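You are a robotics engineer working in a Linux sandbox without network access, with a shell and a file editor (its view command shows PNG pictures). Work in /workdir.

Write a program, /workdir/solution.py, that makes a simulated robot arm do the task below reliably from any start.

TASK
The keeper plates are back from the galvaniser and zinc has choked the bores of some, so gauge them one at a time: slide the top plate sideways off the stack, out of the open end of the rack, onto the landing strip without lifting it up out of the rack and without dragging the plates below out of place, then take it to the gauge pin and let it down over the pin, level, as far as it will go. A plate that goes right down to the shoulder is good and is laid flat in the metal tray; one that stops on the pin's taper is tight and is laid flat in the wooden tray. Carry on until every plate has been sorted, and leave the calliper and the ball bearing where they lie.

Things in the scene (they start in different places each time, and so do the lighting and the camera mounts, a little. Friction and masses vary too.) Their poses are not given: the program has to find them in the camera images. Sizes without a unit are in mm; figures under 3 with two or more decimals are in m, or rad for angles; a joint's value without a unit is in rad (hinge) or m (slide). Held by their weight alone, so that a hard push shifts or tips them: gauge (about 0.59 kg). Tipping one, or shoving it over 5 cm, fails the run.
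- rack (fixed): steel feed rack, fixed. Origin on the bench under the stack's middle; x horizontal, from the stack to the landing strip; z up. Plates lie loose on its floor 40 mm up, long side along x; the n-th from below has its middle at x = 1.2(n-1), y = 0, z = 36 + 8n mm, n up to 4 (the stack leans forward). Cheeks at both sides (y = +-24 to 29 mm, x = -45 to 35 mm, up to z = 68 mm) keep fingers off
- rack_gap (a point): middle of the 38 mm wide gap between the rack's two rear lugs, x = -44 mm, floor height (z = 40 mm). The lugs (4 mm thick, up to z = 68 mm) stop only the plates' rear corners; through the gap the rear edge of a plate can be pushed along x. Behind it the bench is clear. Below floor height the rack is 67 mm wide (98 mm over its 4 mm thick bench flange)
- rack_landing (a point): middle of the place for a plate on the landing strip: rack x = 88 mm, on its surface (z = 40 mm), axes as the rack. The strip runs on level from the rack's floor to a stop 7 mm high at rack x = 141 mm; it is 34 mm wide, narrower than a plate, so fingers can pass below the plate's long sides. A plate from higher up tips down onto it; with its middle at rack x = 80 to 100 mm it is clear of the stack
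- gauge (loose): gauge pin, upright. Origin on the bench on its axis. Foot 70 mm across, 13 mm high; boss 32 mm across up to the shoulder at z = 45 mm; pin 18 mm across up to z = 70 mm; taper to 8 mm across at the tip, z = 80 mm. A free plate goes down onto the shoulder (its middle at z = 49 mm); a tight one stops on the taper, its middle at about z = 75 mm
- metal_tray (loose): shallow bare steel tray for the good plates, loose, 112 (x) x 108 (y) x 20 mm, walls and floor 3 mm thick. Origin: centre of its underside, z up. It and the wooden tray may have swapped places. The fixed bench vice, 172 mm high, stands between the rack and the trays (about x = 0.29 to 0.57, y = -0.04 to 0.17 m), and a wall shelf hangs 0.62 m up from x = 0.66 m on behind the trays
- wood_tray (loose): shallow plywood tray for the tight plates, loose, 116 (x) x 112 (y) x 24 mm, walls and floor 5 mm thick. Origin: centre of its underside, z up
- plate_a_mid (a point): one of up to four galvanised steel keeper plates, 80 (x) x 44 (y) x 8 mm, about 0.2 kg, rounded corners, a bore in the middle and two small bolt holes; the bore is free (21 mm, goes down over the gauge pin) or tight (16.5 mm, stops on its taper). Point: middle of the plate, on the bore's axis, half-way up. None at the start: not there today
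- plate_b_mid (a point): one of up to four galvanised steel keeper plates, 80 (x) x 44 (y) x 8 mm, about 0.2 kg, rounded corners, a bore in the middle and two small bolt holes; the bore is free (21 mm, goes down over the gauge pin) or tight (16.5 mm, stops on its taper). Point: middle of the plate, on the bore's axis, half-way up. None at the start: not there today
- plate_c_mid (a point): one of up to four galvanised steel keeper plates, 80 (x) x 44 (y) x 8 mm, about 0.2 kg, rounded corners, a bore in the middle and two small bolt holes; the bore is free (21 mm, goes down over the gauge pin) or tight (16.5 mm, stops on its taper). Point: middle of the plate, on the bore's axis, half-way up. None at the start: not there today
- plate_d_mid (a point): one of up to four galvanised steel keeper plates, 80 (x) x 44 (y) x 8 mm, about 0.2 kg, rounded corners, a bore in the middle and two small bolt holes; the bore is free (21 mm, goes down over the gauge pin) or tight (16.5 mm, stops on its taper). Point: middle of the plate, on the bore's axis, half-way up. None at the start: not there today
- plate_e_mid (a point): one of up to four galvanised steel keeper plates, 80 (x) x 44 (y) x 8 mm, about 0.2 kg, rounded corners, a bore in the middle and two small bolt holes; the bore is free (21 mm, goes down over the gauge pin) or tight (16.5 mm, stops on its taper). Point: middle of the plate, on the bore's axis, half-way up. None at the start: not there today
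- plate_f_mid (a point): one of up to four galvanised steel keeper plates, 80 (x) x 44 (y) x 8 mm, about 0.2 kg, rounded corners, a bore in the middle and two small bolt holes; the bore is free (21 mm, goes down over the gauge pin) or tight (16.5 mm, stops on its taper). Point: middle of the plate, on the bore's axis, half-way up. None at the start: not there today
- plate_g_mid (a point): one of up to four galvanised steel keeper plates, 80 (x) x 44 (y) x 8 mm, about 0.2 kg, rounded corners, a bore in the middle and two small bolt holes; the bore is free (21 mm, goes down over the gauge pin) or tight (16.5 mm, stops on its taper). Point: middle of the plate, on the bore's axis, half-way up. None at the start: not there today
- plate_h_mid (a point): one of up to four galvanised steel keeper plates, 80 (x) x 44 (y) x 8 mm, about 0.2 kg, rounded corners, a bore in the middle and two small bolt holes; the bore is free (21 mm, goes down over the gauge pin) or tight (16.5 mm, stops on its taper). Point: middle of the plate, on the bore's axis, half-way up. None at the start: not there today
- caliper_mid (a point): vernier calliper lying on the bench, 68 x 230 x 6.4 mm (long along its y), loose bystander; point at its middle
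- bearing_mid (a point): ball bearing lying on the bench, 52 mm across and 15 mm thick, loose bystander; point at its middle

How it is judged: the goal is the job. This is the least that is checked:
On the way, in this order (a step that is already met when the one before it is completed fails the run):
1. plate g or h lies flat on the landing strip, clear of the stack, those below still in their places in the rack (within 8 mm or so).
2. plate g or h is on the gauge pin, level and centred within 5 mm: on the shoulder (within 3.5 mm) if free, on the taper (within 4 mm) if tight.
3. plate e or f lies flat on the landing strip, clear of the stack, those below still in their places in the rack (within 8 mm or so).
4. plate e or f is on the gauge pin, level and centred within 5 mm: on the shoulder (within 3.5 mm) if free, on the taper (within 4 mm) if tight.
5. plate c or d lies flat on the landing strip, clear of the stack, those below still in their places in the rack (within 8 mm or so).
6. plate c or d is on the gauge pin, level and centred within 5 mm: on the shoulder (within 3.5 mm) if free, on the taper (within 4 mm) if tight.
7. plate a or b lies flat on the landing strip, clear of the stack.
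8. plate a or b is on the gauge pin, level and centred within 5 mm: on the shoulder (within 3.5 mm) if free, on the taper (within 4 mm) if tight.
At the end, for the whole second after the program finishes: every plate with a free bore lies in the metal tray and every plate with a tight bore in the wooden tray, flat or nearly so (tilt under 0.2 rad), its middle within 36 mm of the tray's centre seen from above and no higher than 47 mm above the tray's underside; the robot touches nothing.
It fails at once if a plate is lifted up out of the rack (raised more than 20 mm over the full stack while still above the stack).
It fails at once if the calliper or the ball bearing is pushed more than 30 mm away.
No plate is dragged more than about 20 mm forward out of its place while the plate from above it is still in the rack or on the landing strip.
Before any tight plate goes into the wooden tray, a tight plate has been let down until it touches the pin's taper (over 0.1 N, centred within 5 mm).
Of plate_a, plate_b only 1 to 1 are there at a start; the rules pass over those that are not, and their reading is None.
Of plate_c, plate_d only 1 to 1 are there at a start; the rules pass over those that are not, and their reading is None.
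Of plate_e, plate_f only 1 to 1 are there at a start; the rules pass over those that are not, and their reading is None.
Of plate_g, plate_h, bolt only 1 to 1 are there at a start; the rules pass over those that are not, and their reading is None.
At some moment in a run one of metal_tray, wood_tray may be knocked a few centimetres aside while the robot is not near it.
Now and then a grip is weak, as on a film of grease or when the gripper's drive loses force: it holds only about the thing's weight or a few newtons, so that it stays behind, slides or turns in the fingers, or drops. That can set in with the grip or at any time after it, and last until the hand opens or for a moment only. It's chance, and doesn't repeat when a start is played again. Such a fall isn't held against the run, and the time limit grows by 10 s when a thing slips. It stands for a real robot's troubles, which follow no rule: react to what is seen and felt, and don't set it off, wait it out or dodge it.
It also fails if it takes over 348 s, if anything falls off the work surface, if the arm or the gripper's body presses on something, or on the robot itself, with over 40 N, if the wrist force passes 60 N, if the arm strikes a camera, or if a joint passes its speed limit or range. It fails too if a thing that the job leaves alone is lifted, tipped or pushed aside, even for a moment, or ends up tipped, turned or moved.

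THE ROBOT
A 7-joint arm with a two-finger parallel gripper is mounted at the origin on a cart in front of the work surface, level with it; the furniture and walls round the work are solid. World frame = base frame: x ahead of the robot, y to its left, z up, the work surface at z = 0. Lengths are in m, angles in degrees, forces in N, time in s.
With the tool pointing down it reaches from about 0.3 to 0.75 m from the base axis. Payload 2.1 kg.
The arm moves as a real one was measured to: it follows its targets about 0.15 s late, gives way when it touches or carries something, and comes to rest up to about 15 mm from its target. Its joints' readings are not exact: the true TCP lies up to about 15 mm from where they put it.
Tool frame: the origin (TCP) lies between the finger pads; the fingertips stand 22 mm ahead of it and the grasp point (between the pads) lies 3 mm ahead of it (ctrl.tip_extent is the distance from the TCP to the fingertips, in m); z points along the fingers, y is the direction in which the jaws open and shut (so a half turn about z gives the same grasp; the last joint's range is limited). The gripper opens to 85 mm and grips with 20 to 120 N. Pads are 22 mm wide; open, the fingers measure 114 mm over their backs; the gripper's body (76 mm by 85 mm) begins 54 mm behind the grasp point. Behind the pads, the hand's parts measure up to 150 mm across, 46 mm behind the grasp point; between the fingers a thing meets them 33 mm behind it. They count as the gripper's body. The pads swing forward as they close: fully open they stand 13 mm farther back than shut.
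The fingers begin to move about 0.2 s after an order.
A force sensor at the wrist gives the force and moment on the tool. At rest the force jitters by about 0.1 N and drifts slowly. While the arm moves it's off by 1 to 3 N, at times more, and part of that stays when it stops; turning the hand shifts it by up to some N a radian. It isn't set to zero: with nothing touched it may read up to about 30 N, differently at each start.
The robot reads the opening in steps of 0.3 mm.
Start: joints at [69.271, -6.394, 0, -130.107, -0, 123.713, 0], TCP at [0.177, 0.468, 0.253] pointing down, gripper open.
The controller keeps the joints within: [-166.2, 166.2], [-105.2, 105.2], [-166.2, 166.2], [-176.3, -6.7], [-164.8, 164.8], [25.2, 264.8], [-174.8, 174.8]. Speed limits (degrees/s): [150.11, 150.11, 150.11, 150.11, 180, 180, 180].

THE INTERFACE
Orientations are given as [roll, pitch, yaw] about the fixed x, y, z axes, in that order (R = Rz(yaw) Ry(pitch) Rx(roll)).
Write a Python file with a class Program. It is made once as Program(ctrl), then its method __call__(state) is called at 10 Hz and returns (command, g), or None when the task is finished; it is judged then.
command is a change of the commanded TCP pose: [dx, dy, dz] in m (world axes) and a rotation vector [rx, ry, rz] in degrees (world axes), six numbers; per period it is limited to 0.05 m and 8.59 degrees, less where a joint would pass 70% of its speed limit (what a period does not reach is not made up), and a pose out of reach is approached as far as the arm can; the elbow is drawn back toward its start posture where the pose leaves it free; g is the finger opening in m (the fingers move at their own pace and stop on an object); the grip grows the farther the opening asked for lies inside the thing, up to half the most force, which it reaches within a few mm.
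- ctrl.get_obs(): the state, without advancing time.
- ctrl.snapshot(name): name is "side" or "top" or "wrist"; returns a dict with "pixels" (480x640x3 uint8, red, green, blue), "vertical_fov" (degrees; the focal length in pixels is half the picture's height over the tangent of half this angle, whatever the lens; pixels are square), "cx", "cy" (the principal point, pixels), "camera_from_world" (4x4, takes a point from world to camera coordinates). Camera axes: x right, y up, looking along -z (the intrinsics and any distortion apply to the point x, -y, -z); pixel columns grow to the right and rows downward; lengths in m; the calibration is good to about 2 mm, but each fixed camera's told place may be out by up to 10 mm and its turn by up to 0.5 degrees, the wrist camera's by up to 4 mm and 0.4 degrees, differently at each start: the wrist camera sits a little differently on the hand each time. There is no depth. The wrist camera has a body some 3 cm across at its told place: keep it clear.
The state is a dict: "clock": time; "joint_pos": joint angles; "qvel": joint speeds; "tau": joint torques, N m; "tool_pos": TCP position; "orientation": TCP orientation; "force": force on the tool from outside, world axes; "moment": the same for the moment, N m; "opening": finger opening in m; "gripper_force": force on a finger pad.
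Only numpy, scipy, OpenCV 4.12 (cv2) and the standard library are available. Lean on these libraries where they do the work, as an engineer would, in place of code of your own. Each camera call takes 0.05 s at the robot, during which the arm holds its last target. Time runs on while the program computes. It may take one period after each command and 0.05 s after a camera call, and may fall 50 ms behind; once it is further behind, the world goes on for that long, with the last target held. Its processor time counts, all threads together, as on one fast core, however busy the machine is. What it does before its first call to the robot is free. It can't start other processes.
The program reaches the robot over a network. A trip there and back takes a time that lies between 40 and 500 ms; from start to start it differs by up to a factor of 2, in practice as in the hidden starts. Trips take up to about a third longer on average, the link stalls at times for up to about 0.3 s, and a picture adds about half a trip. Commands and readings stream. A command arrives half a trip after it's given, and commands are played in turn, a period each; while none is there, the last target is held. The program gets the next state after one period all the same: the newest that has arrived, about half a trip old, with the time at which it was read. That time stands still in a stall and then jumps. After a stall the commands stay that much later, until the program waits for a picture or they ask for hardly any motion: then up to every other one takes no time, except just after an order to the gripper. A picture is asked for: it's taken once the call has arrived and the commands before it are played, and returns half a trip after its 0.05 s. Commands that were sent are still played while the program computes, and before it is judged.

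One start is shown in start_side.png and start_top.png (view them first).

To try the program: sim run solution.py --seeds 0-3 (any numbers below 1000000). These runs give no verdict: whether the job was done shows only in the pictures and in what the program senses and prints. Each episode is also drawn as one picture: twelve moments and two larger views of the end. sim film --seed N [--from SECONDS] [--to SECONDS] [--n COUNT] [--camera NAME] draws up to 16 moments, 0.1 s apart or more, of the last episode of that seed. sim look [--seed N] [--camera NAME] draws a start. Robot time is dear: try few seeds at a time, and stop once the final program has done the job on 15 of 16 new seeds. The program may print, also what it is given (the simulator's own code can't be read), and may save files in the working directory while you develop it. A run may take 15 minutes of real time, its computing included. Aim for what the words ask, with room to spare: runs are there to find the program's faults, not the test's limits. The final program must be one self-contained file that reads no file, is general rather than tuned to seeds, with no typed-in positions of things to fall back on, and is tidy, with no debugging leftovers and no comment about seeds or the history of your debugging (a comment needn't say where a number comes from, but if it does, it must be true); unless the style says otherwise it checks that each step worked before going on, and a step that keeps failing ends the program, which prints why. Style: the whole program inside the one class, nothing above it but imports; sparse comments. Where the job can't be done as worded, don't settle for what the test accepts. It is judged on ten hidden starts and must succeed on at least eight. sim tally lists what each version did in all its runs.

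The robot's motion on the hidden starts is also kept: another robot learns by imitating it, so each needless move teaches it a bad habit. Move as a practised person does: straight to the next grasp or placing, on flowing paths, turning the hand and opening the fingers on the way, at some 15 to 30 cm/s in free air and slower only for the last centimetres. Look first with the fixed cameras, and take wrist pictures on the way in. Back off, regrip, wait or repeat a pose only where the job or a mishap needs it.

View /workdir/start_side.png

View /workdir/start_top.png

```bash
cd /workdir; ls -la; sim --help; sim run --help; sim look --help; sim film --help; nproc; python3 -c "import scipy,numpy,cv2;print(scipy.__version__,numpy.__version__,cv2.__version__)"; python3 -c "import matplotlib"
```

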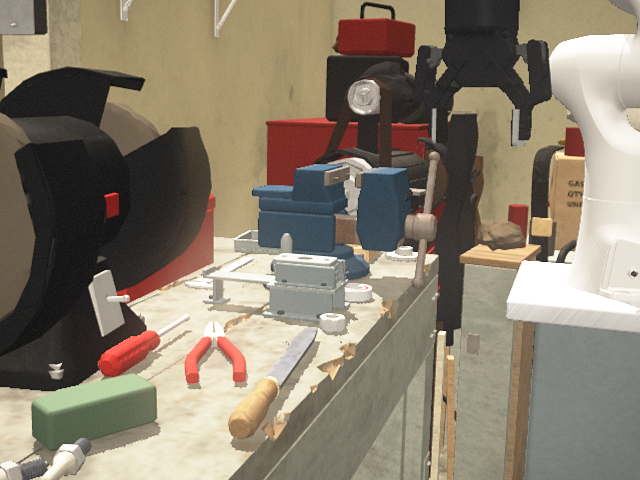

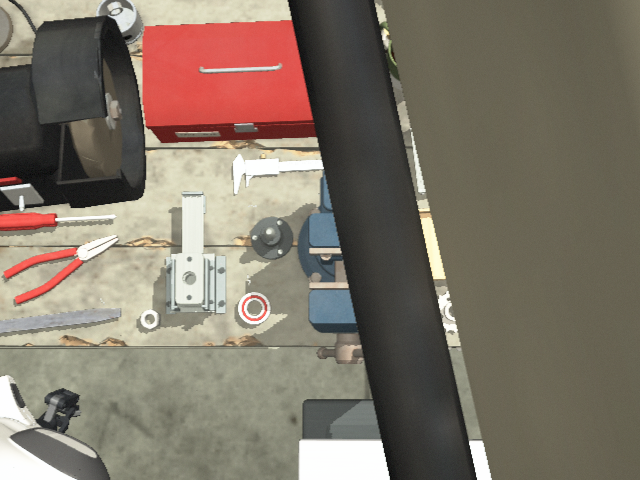

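```text
total 940
drwxr-xr-x  3 agent agent   4096 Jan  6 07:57 .
drwxr-xr-x 23 root  root    4096 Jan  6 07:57 ..
drwxr-xr-x  2 agent agent   4096 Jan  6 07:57 pics
-rw-r--r--  1 agent agent 509002 Jan  1  1970 start_side.png
-rw-r--r--  1 agent agent 437411 Jan  1  1970 start_top.png
usage: sim [-h] {run,look,film,tally} ...

positional arguments:
  {run,look,film,tally}

options:
  -h, --help            show this help message and exit
usage: sim run [-h] [--seeds SEEDS] [--film] program

positional arguments:
  program

options:
  -h, --help     show this help message and exit
  --seeds SEEDS
  --film
usage: sim look [-h] [--seed SEED] [--camera CAMERA]

options:
  -h, --help       show this help message and exit
  --seed SEED
  --camera CAMERA
usage: sim film [-h] [--seed SEED] [--from START] [--to STOP] [--n N]
                [--camera CAMERA]

options:
  -h, --help       show this help message and exit
  --seed SEED
  --from START
  --to STOP
  --n N
  --camera CAMERA
4
1.16.1 2.3.5 4.12.0
Traceback (most recent call last):
  File "<string>", line 1, in <module>
    import matplotlib
ModuleNotFoundError: No module named 'matplotlib'
```

```bash
cd /workdir; for s in 0 1 2 3; do sim look --seed $s; done; sim look --seed 0 --camera wrist; ls pics; cat > p0.py <<'E'
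import numpy as np, cv2, pickle
class Program:
    def __init__(s, ctrl):
        s.c=ctrl; s.n=0
        np.set_printoptions(precision=4,suppress=True)
        print([a for a in dir(ctrl) if not a.startswith('__')], ctrl.tip_extent)
    def __call__(s, st):
        print(st)
        d={}
        for n in ['top','side','wrist']:
            p=s.c.snapshot(n); d[n]=p
            print(n,{k:v for k,v in p.items() if k!='pixels'}, np.linalg.inv(p['camera_from_world']), s.c.get_obs()['clock'])
        import time
        pickle.dump(d,open('/workdir/d0_%d.pkl'%(abs(hash(d['top']['pixels'].tobytes()))%10000),'wb'))
        return None
E
sim run p0.py --seeds 0-1; ls . pics
```

```text
picture: /workdir/pics/look_1.png
picture: /workdir/pics/look_2.png
picture: /workdir/pics/look_3.png
picture: /workdir/pics/look_4.png
picture: /workdir/pics/look_5.png
look_1.png
look_2.png
look_3.png
look_4.png
look_5.png
seed 0: ran (2.23 s)
  peaks (forces smoothed over 0.04 s; joint_speed as a share of its limit): {'wrist_N': 0.06, 'joint_speed': 0.0}
  printed:
    ['PlanningError', 'get_obs', 'snapshot', 'tip_extent'] 0.022
    {'clock': 0.0, 'joint_pos': array([  69.2704,   -6.0899,    0.0003, -130.0687,   -0.    ,  123.7215,
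              0.0003]), 'qvel': array([-0.0508, -0.031 , -0.0689, -0.0338,  0.0146,  0.0717,  0.0195]), 'tau': array([ -0.0489, -28.0658,  -0.0934,  23.5326,   0.6597,   2.5586,
            -0.0437]), 'tool_pos': array([0.1769, 0.4675, 0.251 ]), 'orientation': array([180.    ,   0.2574,  69.2705]), 'force': array([ 2.5691,  4.8361, -8.0939]), 'moment': array([ 0.1157, -0.1578, -0.0594]), 'gripper_force': 0.0, 'opening': 0.085428}
    top {'vertical_fov': 31.217894368446064, 'cx': 309.90325795674653, 'cy': 239.60195876696952, 'camera_from_world': array([[-0.0002, -1.    ,  0.0017,  0.1426],
           [ 0.9911,  0.    ,  0.1328, -0.4937],
           [-0.1328,  0.0017,  0.9911, -1.3213],
           [ 0.    ,  0.    ,  0.    ,  1.    ]])} [[-0.0002  0.9911 -0.1328  0.3139]
     [-1.      0.      0.0017  0.1449]
     [ 0.0017  0.1328  0.9911  1.3749]
     [ 0.      0.      0.      1.    ]] 0.2167
    side {'vertical_fov': 32.86185108229888, 'cx': 316.2817353532552, 'cy': 235.83725480817833, 'camera_from_world': array([[-0.9442, -0.3291, -0.0127,  0.482 ],
           [ 0.0416, -0.1575,  0.9866, -0.0634],
           [-0.3267,  0.9311,  0.1624, -1.3009],
           [ 0.    ,  0.    ,  0.    ,  1.    ]])} [[-0.9442  0.0416 -0.3267  0.0327]
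     [-0.3291 -0.1575  0.9311  1.3598]
     [-0.0127  0.9866  0.1624  0.28  ]
     [ 0.      0.      0.      1.    ]] 0.525
    wrist {'vertical_fov': 60.303246480865276, 'cx': 317.2890416681304, 'cy': 232.55582927056025, 'camera_from_world': array([[-0.9355,  0.3533,  0.0001,  0.0123],
           [-0.3347, -0.8863, -0.3202,  0.5138],
           [-0.113 , -0.2995,  0.9474, -0.2185],
           [ 0.    ,  0.    ,  0.    ,  1.    ]])} [[-0.9355 -0.3347 -0.113   0.1588]
     [ 0.3533 -0.8863 -0.2995  0.3856]
     [ 0.0001 -0.3202  0.9474  0.3715]
     [ 0.      0.      0.      1.    ]] 0.825
seed 1: ran (2.08 s)
  peaks (forces smoothed over 0.04 s; joint_speed as a share of its limit): {'wrist_N': 0.06, 'joint_speed': 0.0}
  printed:
    ['PlanningError', 'get_obs', 'snapshot', 'tip_extent'] 0.022
    {'clock': 0.0, 'joint_pos': array([  69.2706,   -6.0897,    0.0001, -130.0689,    0.    ,  123.7219,
             -0.0001]), 'qvel': array([-0.043 , -0.011 ,  0.0338,  0.0127,  0.0213,  0.0309,  0.0349]), 'tau': array([ -0.0418, -28.0129,  -0.068 ,  23.5956,   0.7069,   2.579 ,
            -0.0445]), 'tool_pos': array([0.1769, 0.4675, 0.251 ]), 'orientation': array([-180.    ,    0.2572,   69.2707]), 'force': array([ 0.6921, -4.6829, -2.0891]), 'moment': array([-0.0493,  0.0093, -0.054 ]), 'gripper_force': 0.0, 'opening': 0.085428}
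    top {'vertical_fov': 31.217894368446064, 'cx': 309.90325795674653, 'cy': 239.60195876696952, 'camera_from_world': array([[-0.0191, -0.9998,  0.0019,  0.1389],
           [ 0.9939, -0.0187,  0.1088, -0.453 ],
           [-0.1087,  0.004 ,  0.9941, -1.3261],
           [ 0.    ,  0.    ,  0.    ,  1.    ]])} [[-0.0191  0.9939 -0.1087  0.3087]
     [-0.9998 -0.0187  0.004   0.1357]
     [ 0.0019  0.1088  0.9941  1.3672]
     [ 0.      0.      0.      1.    ]] 0.1917
    side {'vertical_fov': 32.86185108229888, 'cx': 316.2817353532552, 'cy': 235.83725480817833, 'camera_from_world': array([[-0.9505, -0.3107, -0.0064,  0.4738],
           [ 0.0507, -0.1754,  0.9832, -0.0618],
           [-0.3066,  0.9342,  0.1825, -1.3146],
           [ 0.    ,  0.    ,  0.    ,  1.    ]])} [[-0.9505  0.0507 -0.3066  0.0504]
     [-0.3107 -0.1754  0.9342  1.3644]
     [-0.0064  0.9832  0.1825  0.3037]
     [ 0.      0.      0.      1.    ]] 0.4333
    wrist {'vertical_fov': 60.303246480865276, 'cx': 317.2890416681304, 'cy': 232.55582927056025, 'camera_from_world': array([[-0.9355,  0.3533,  0.0001,  0.0123],
           [-0.3347, -0.8863, -0.3202,  0.5138],
           [-0.113 , -0.2995,  0.9474, -0.2185],
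           [ 0.    ,  0.    ,  0.    ,  1.    ]])} [[-0.9355 -0.3347 -0.113   0.1588]
     [ 0.3533 -0.8863 -0.2995  0.3856]
     [ 0.0001 -0.3202  0.9474  0.3715]
     [ 0.      0.      0.      1.    ]] 0.7083
2 run
.:
d0_3120.pkl
d0_5012.pkl
p0.py
pics
start_side.png
start_top.png

pics:
look_1.png
look_2.png
look_3.png
look_4.png
look_5.png
```

View /workdir/pics/look_1.png

View /workdir/pics/look_2.png

View /workdir/pics/look_3.png

View /workdir/pics/look_4.png

View /workdir/pics/look_5.png

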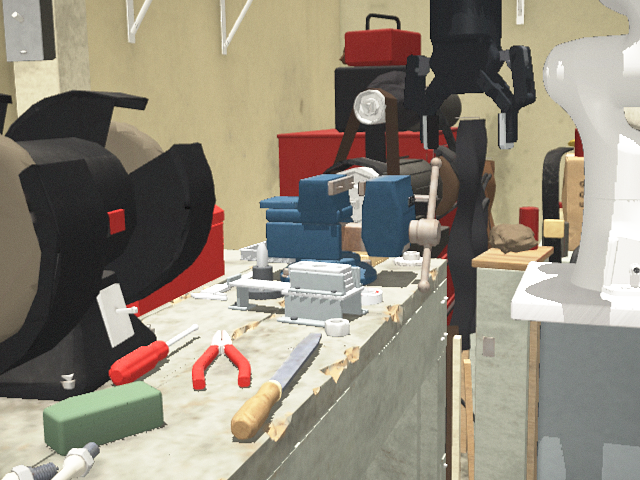

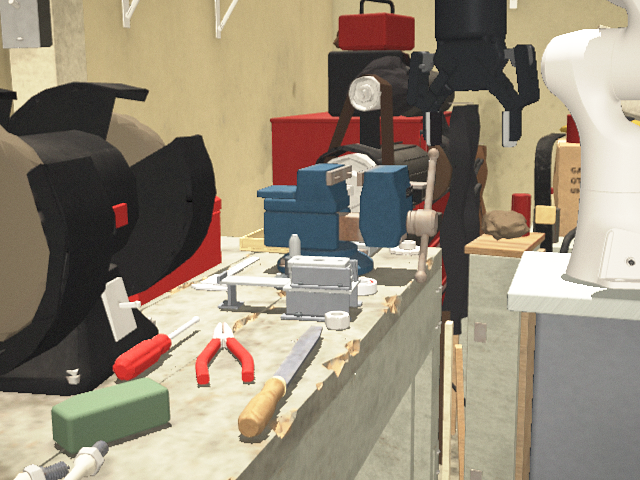

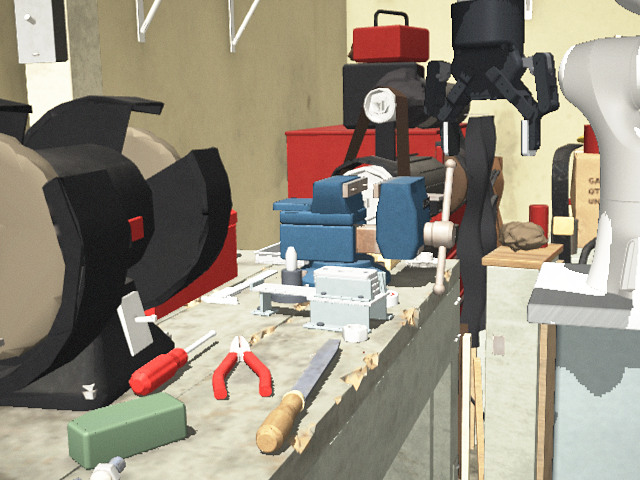

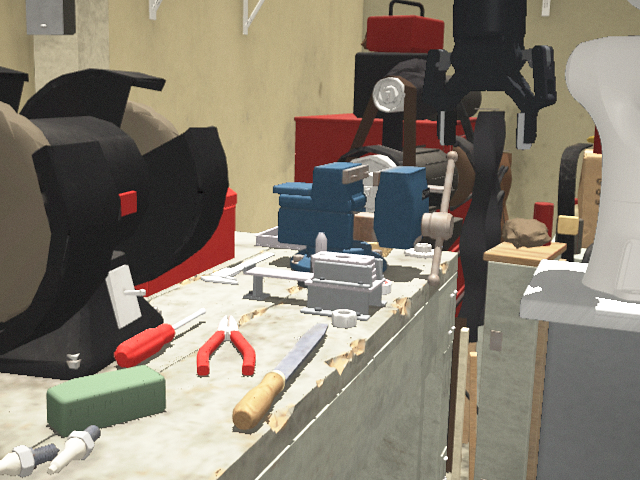

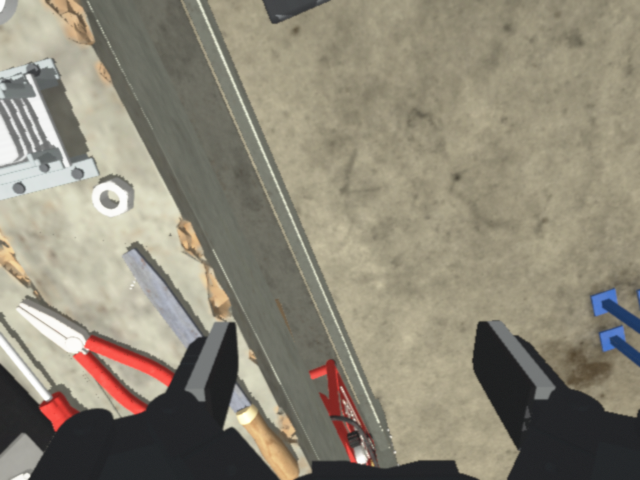

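```bash
cd /workdir; rm d0_*; for s in 0 1 2 3 4 5 6 7; do sim look --seed $s --camera top; done; python3 -c "
import cv2,numpy as np
im=[cv2.imread(f'pics/look_{i}.png') for i in range(6,14)]
cv2.imwrite('m.png',np.vstack([np.hstack(im[0:2]),np.hstack(im[2:4])]))
cv2.imwrite('m2.png',np.vstack([np.hstack(im[4:6]),np.hstack(im[6:8])]))
"
```

View /workdir/m.png

View /workdir/m2.png

```text
picture: /workdir/pics/look_6.png
picture: /workdir/pics/look_7.png
picture: /workdir/pics/look_8.png
picture: /workdir/pics/look_9.png
picture: /workdir/pics/look_10.png
picture: /workdir/pics/look_11.png
picture: /workdir/pics/look_12.png
picture: /workdir/pics/look_13.png
```

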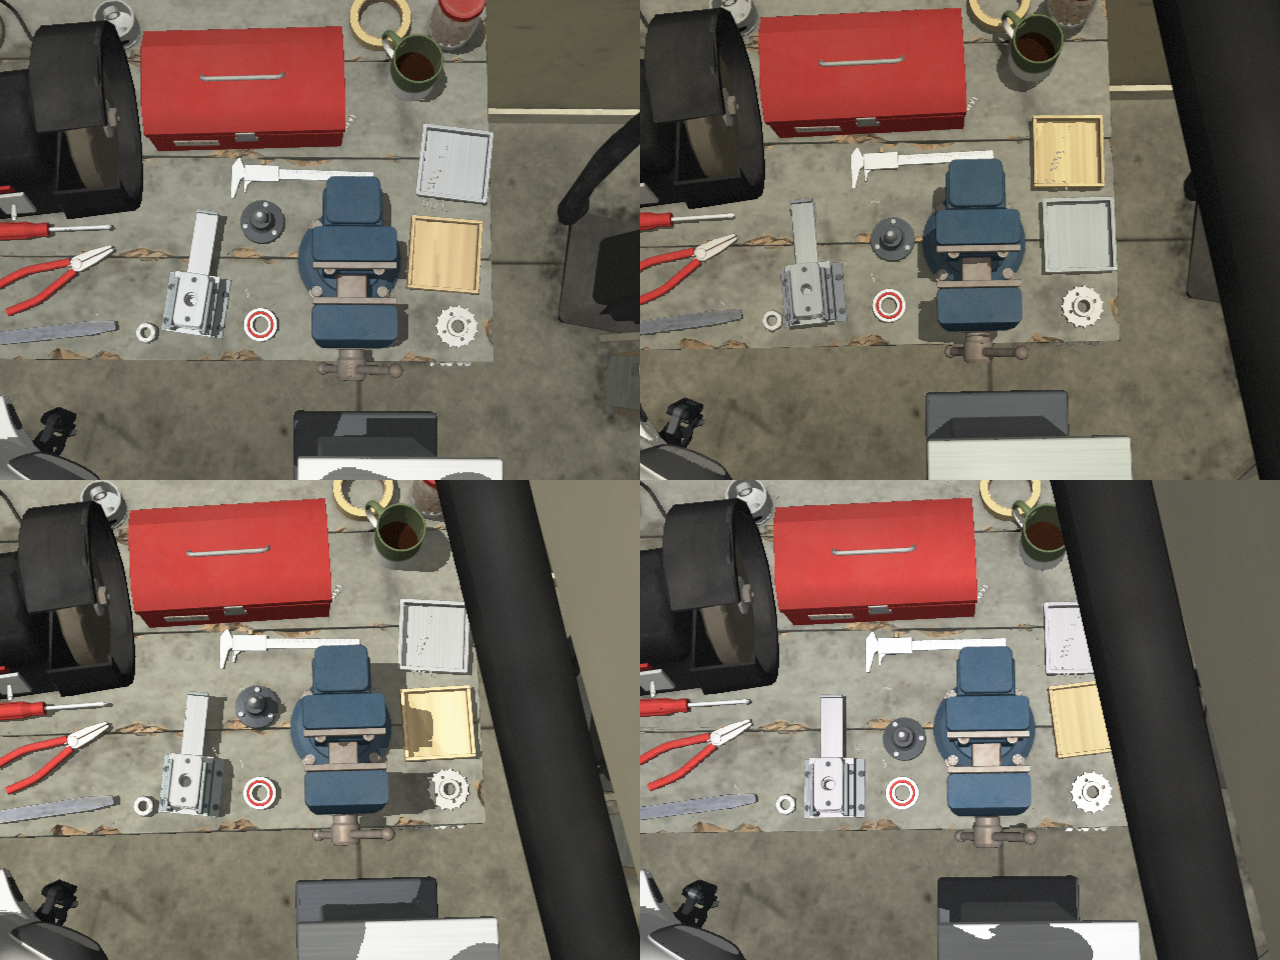

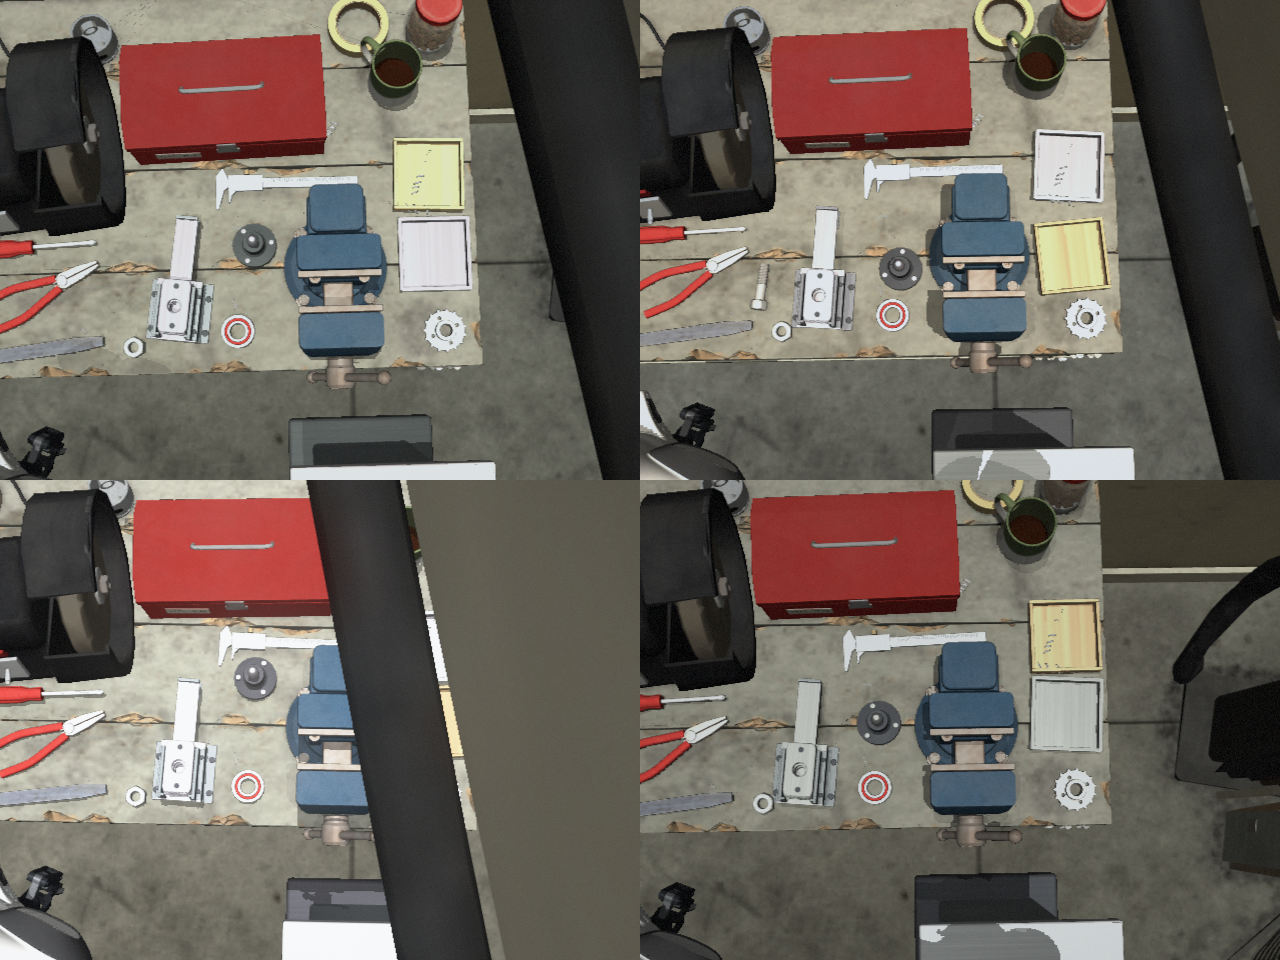

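```bash
cd /workdir; mkdir -p looks; for s in $(seq 8 43); do f=$(sim look --seed $s --camera top | awk '{print $2}'); mv $f looks/top_$s.png; done; python3 -c "
import cv2,numpy as np
im=[cv2.resize(cv2.imread(f'looks/top_{i}.png')[60:400,90:570],None,fx=.6,fy=.6,interpolation=cv2.INTER_AREA) for i in range(8,44)]
cv2.imwrite('m.png',np.vstack([np.hstack(im[i*6:i*6+6]) for i in range(6)]))
"
```

View /workdir/m.png

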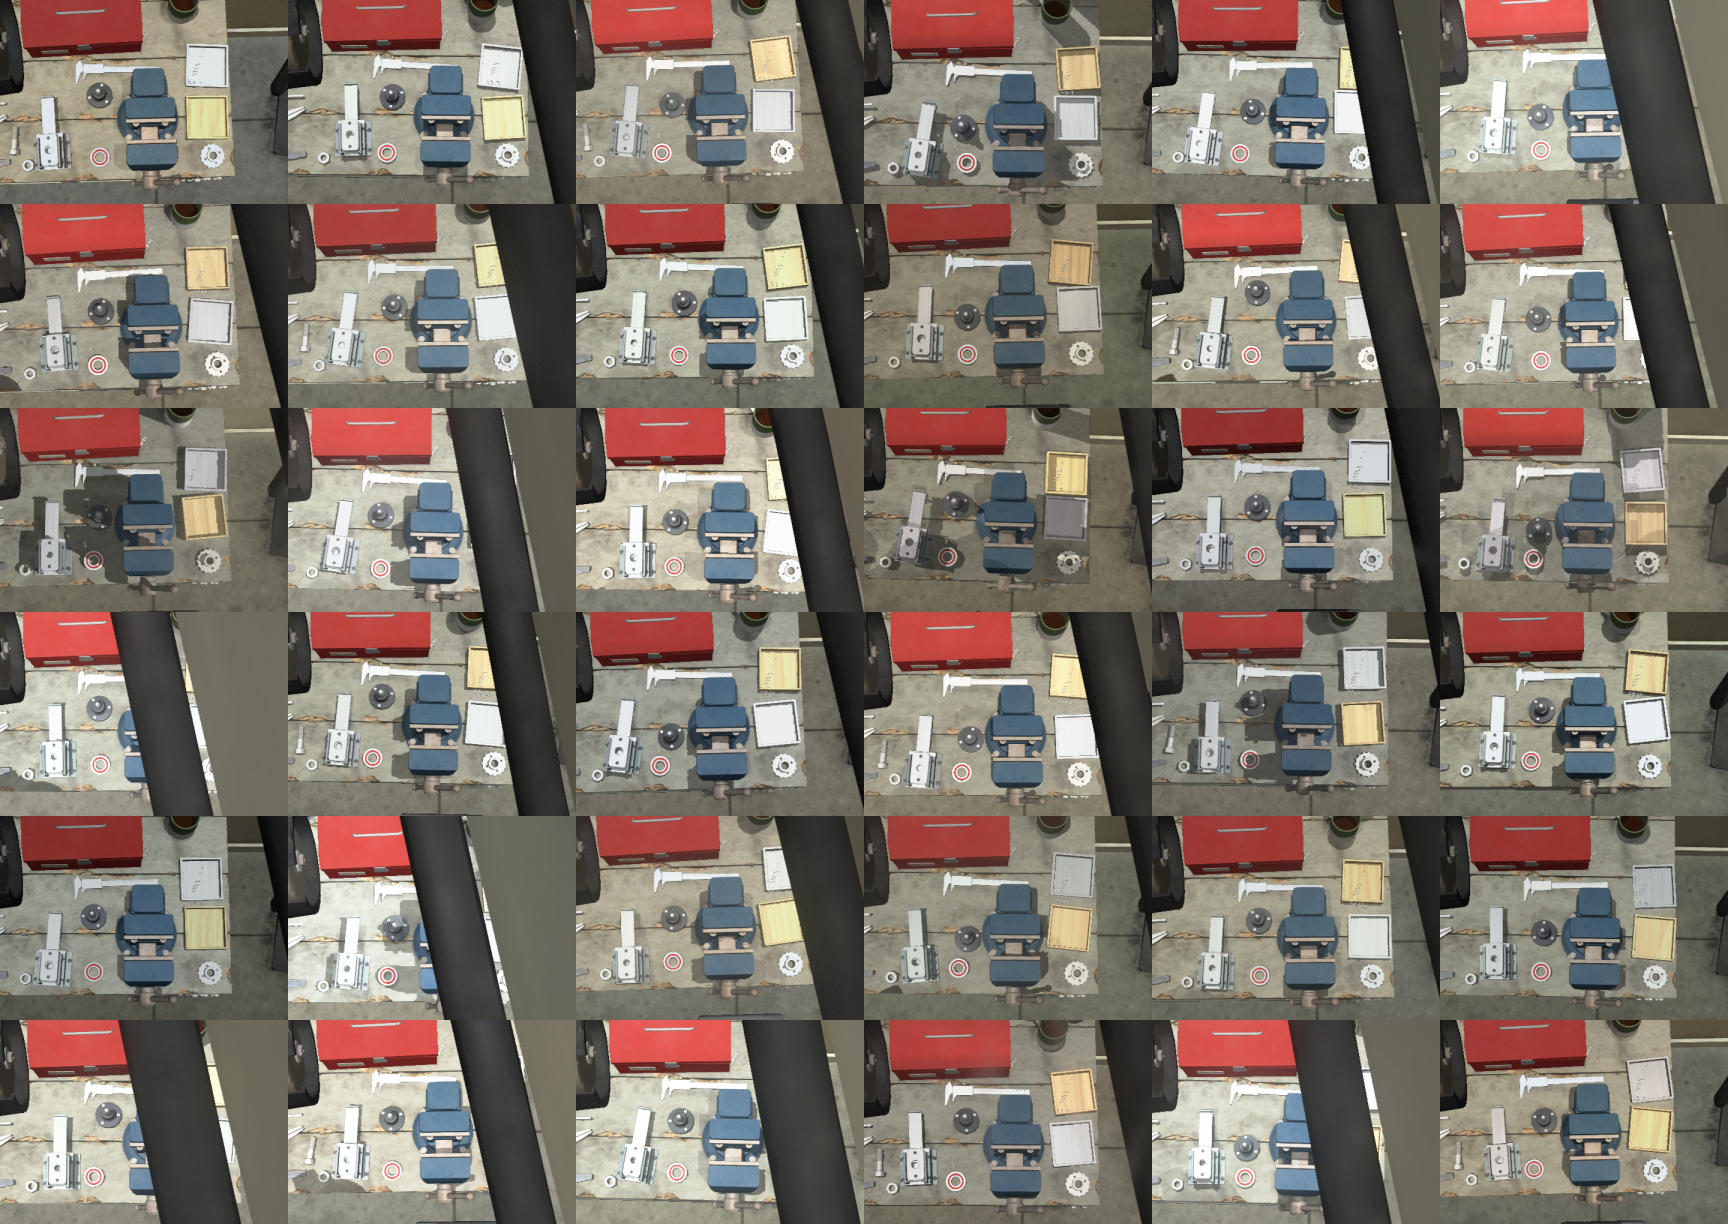

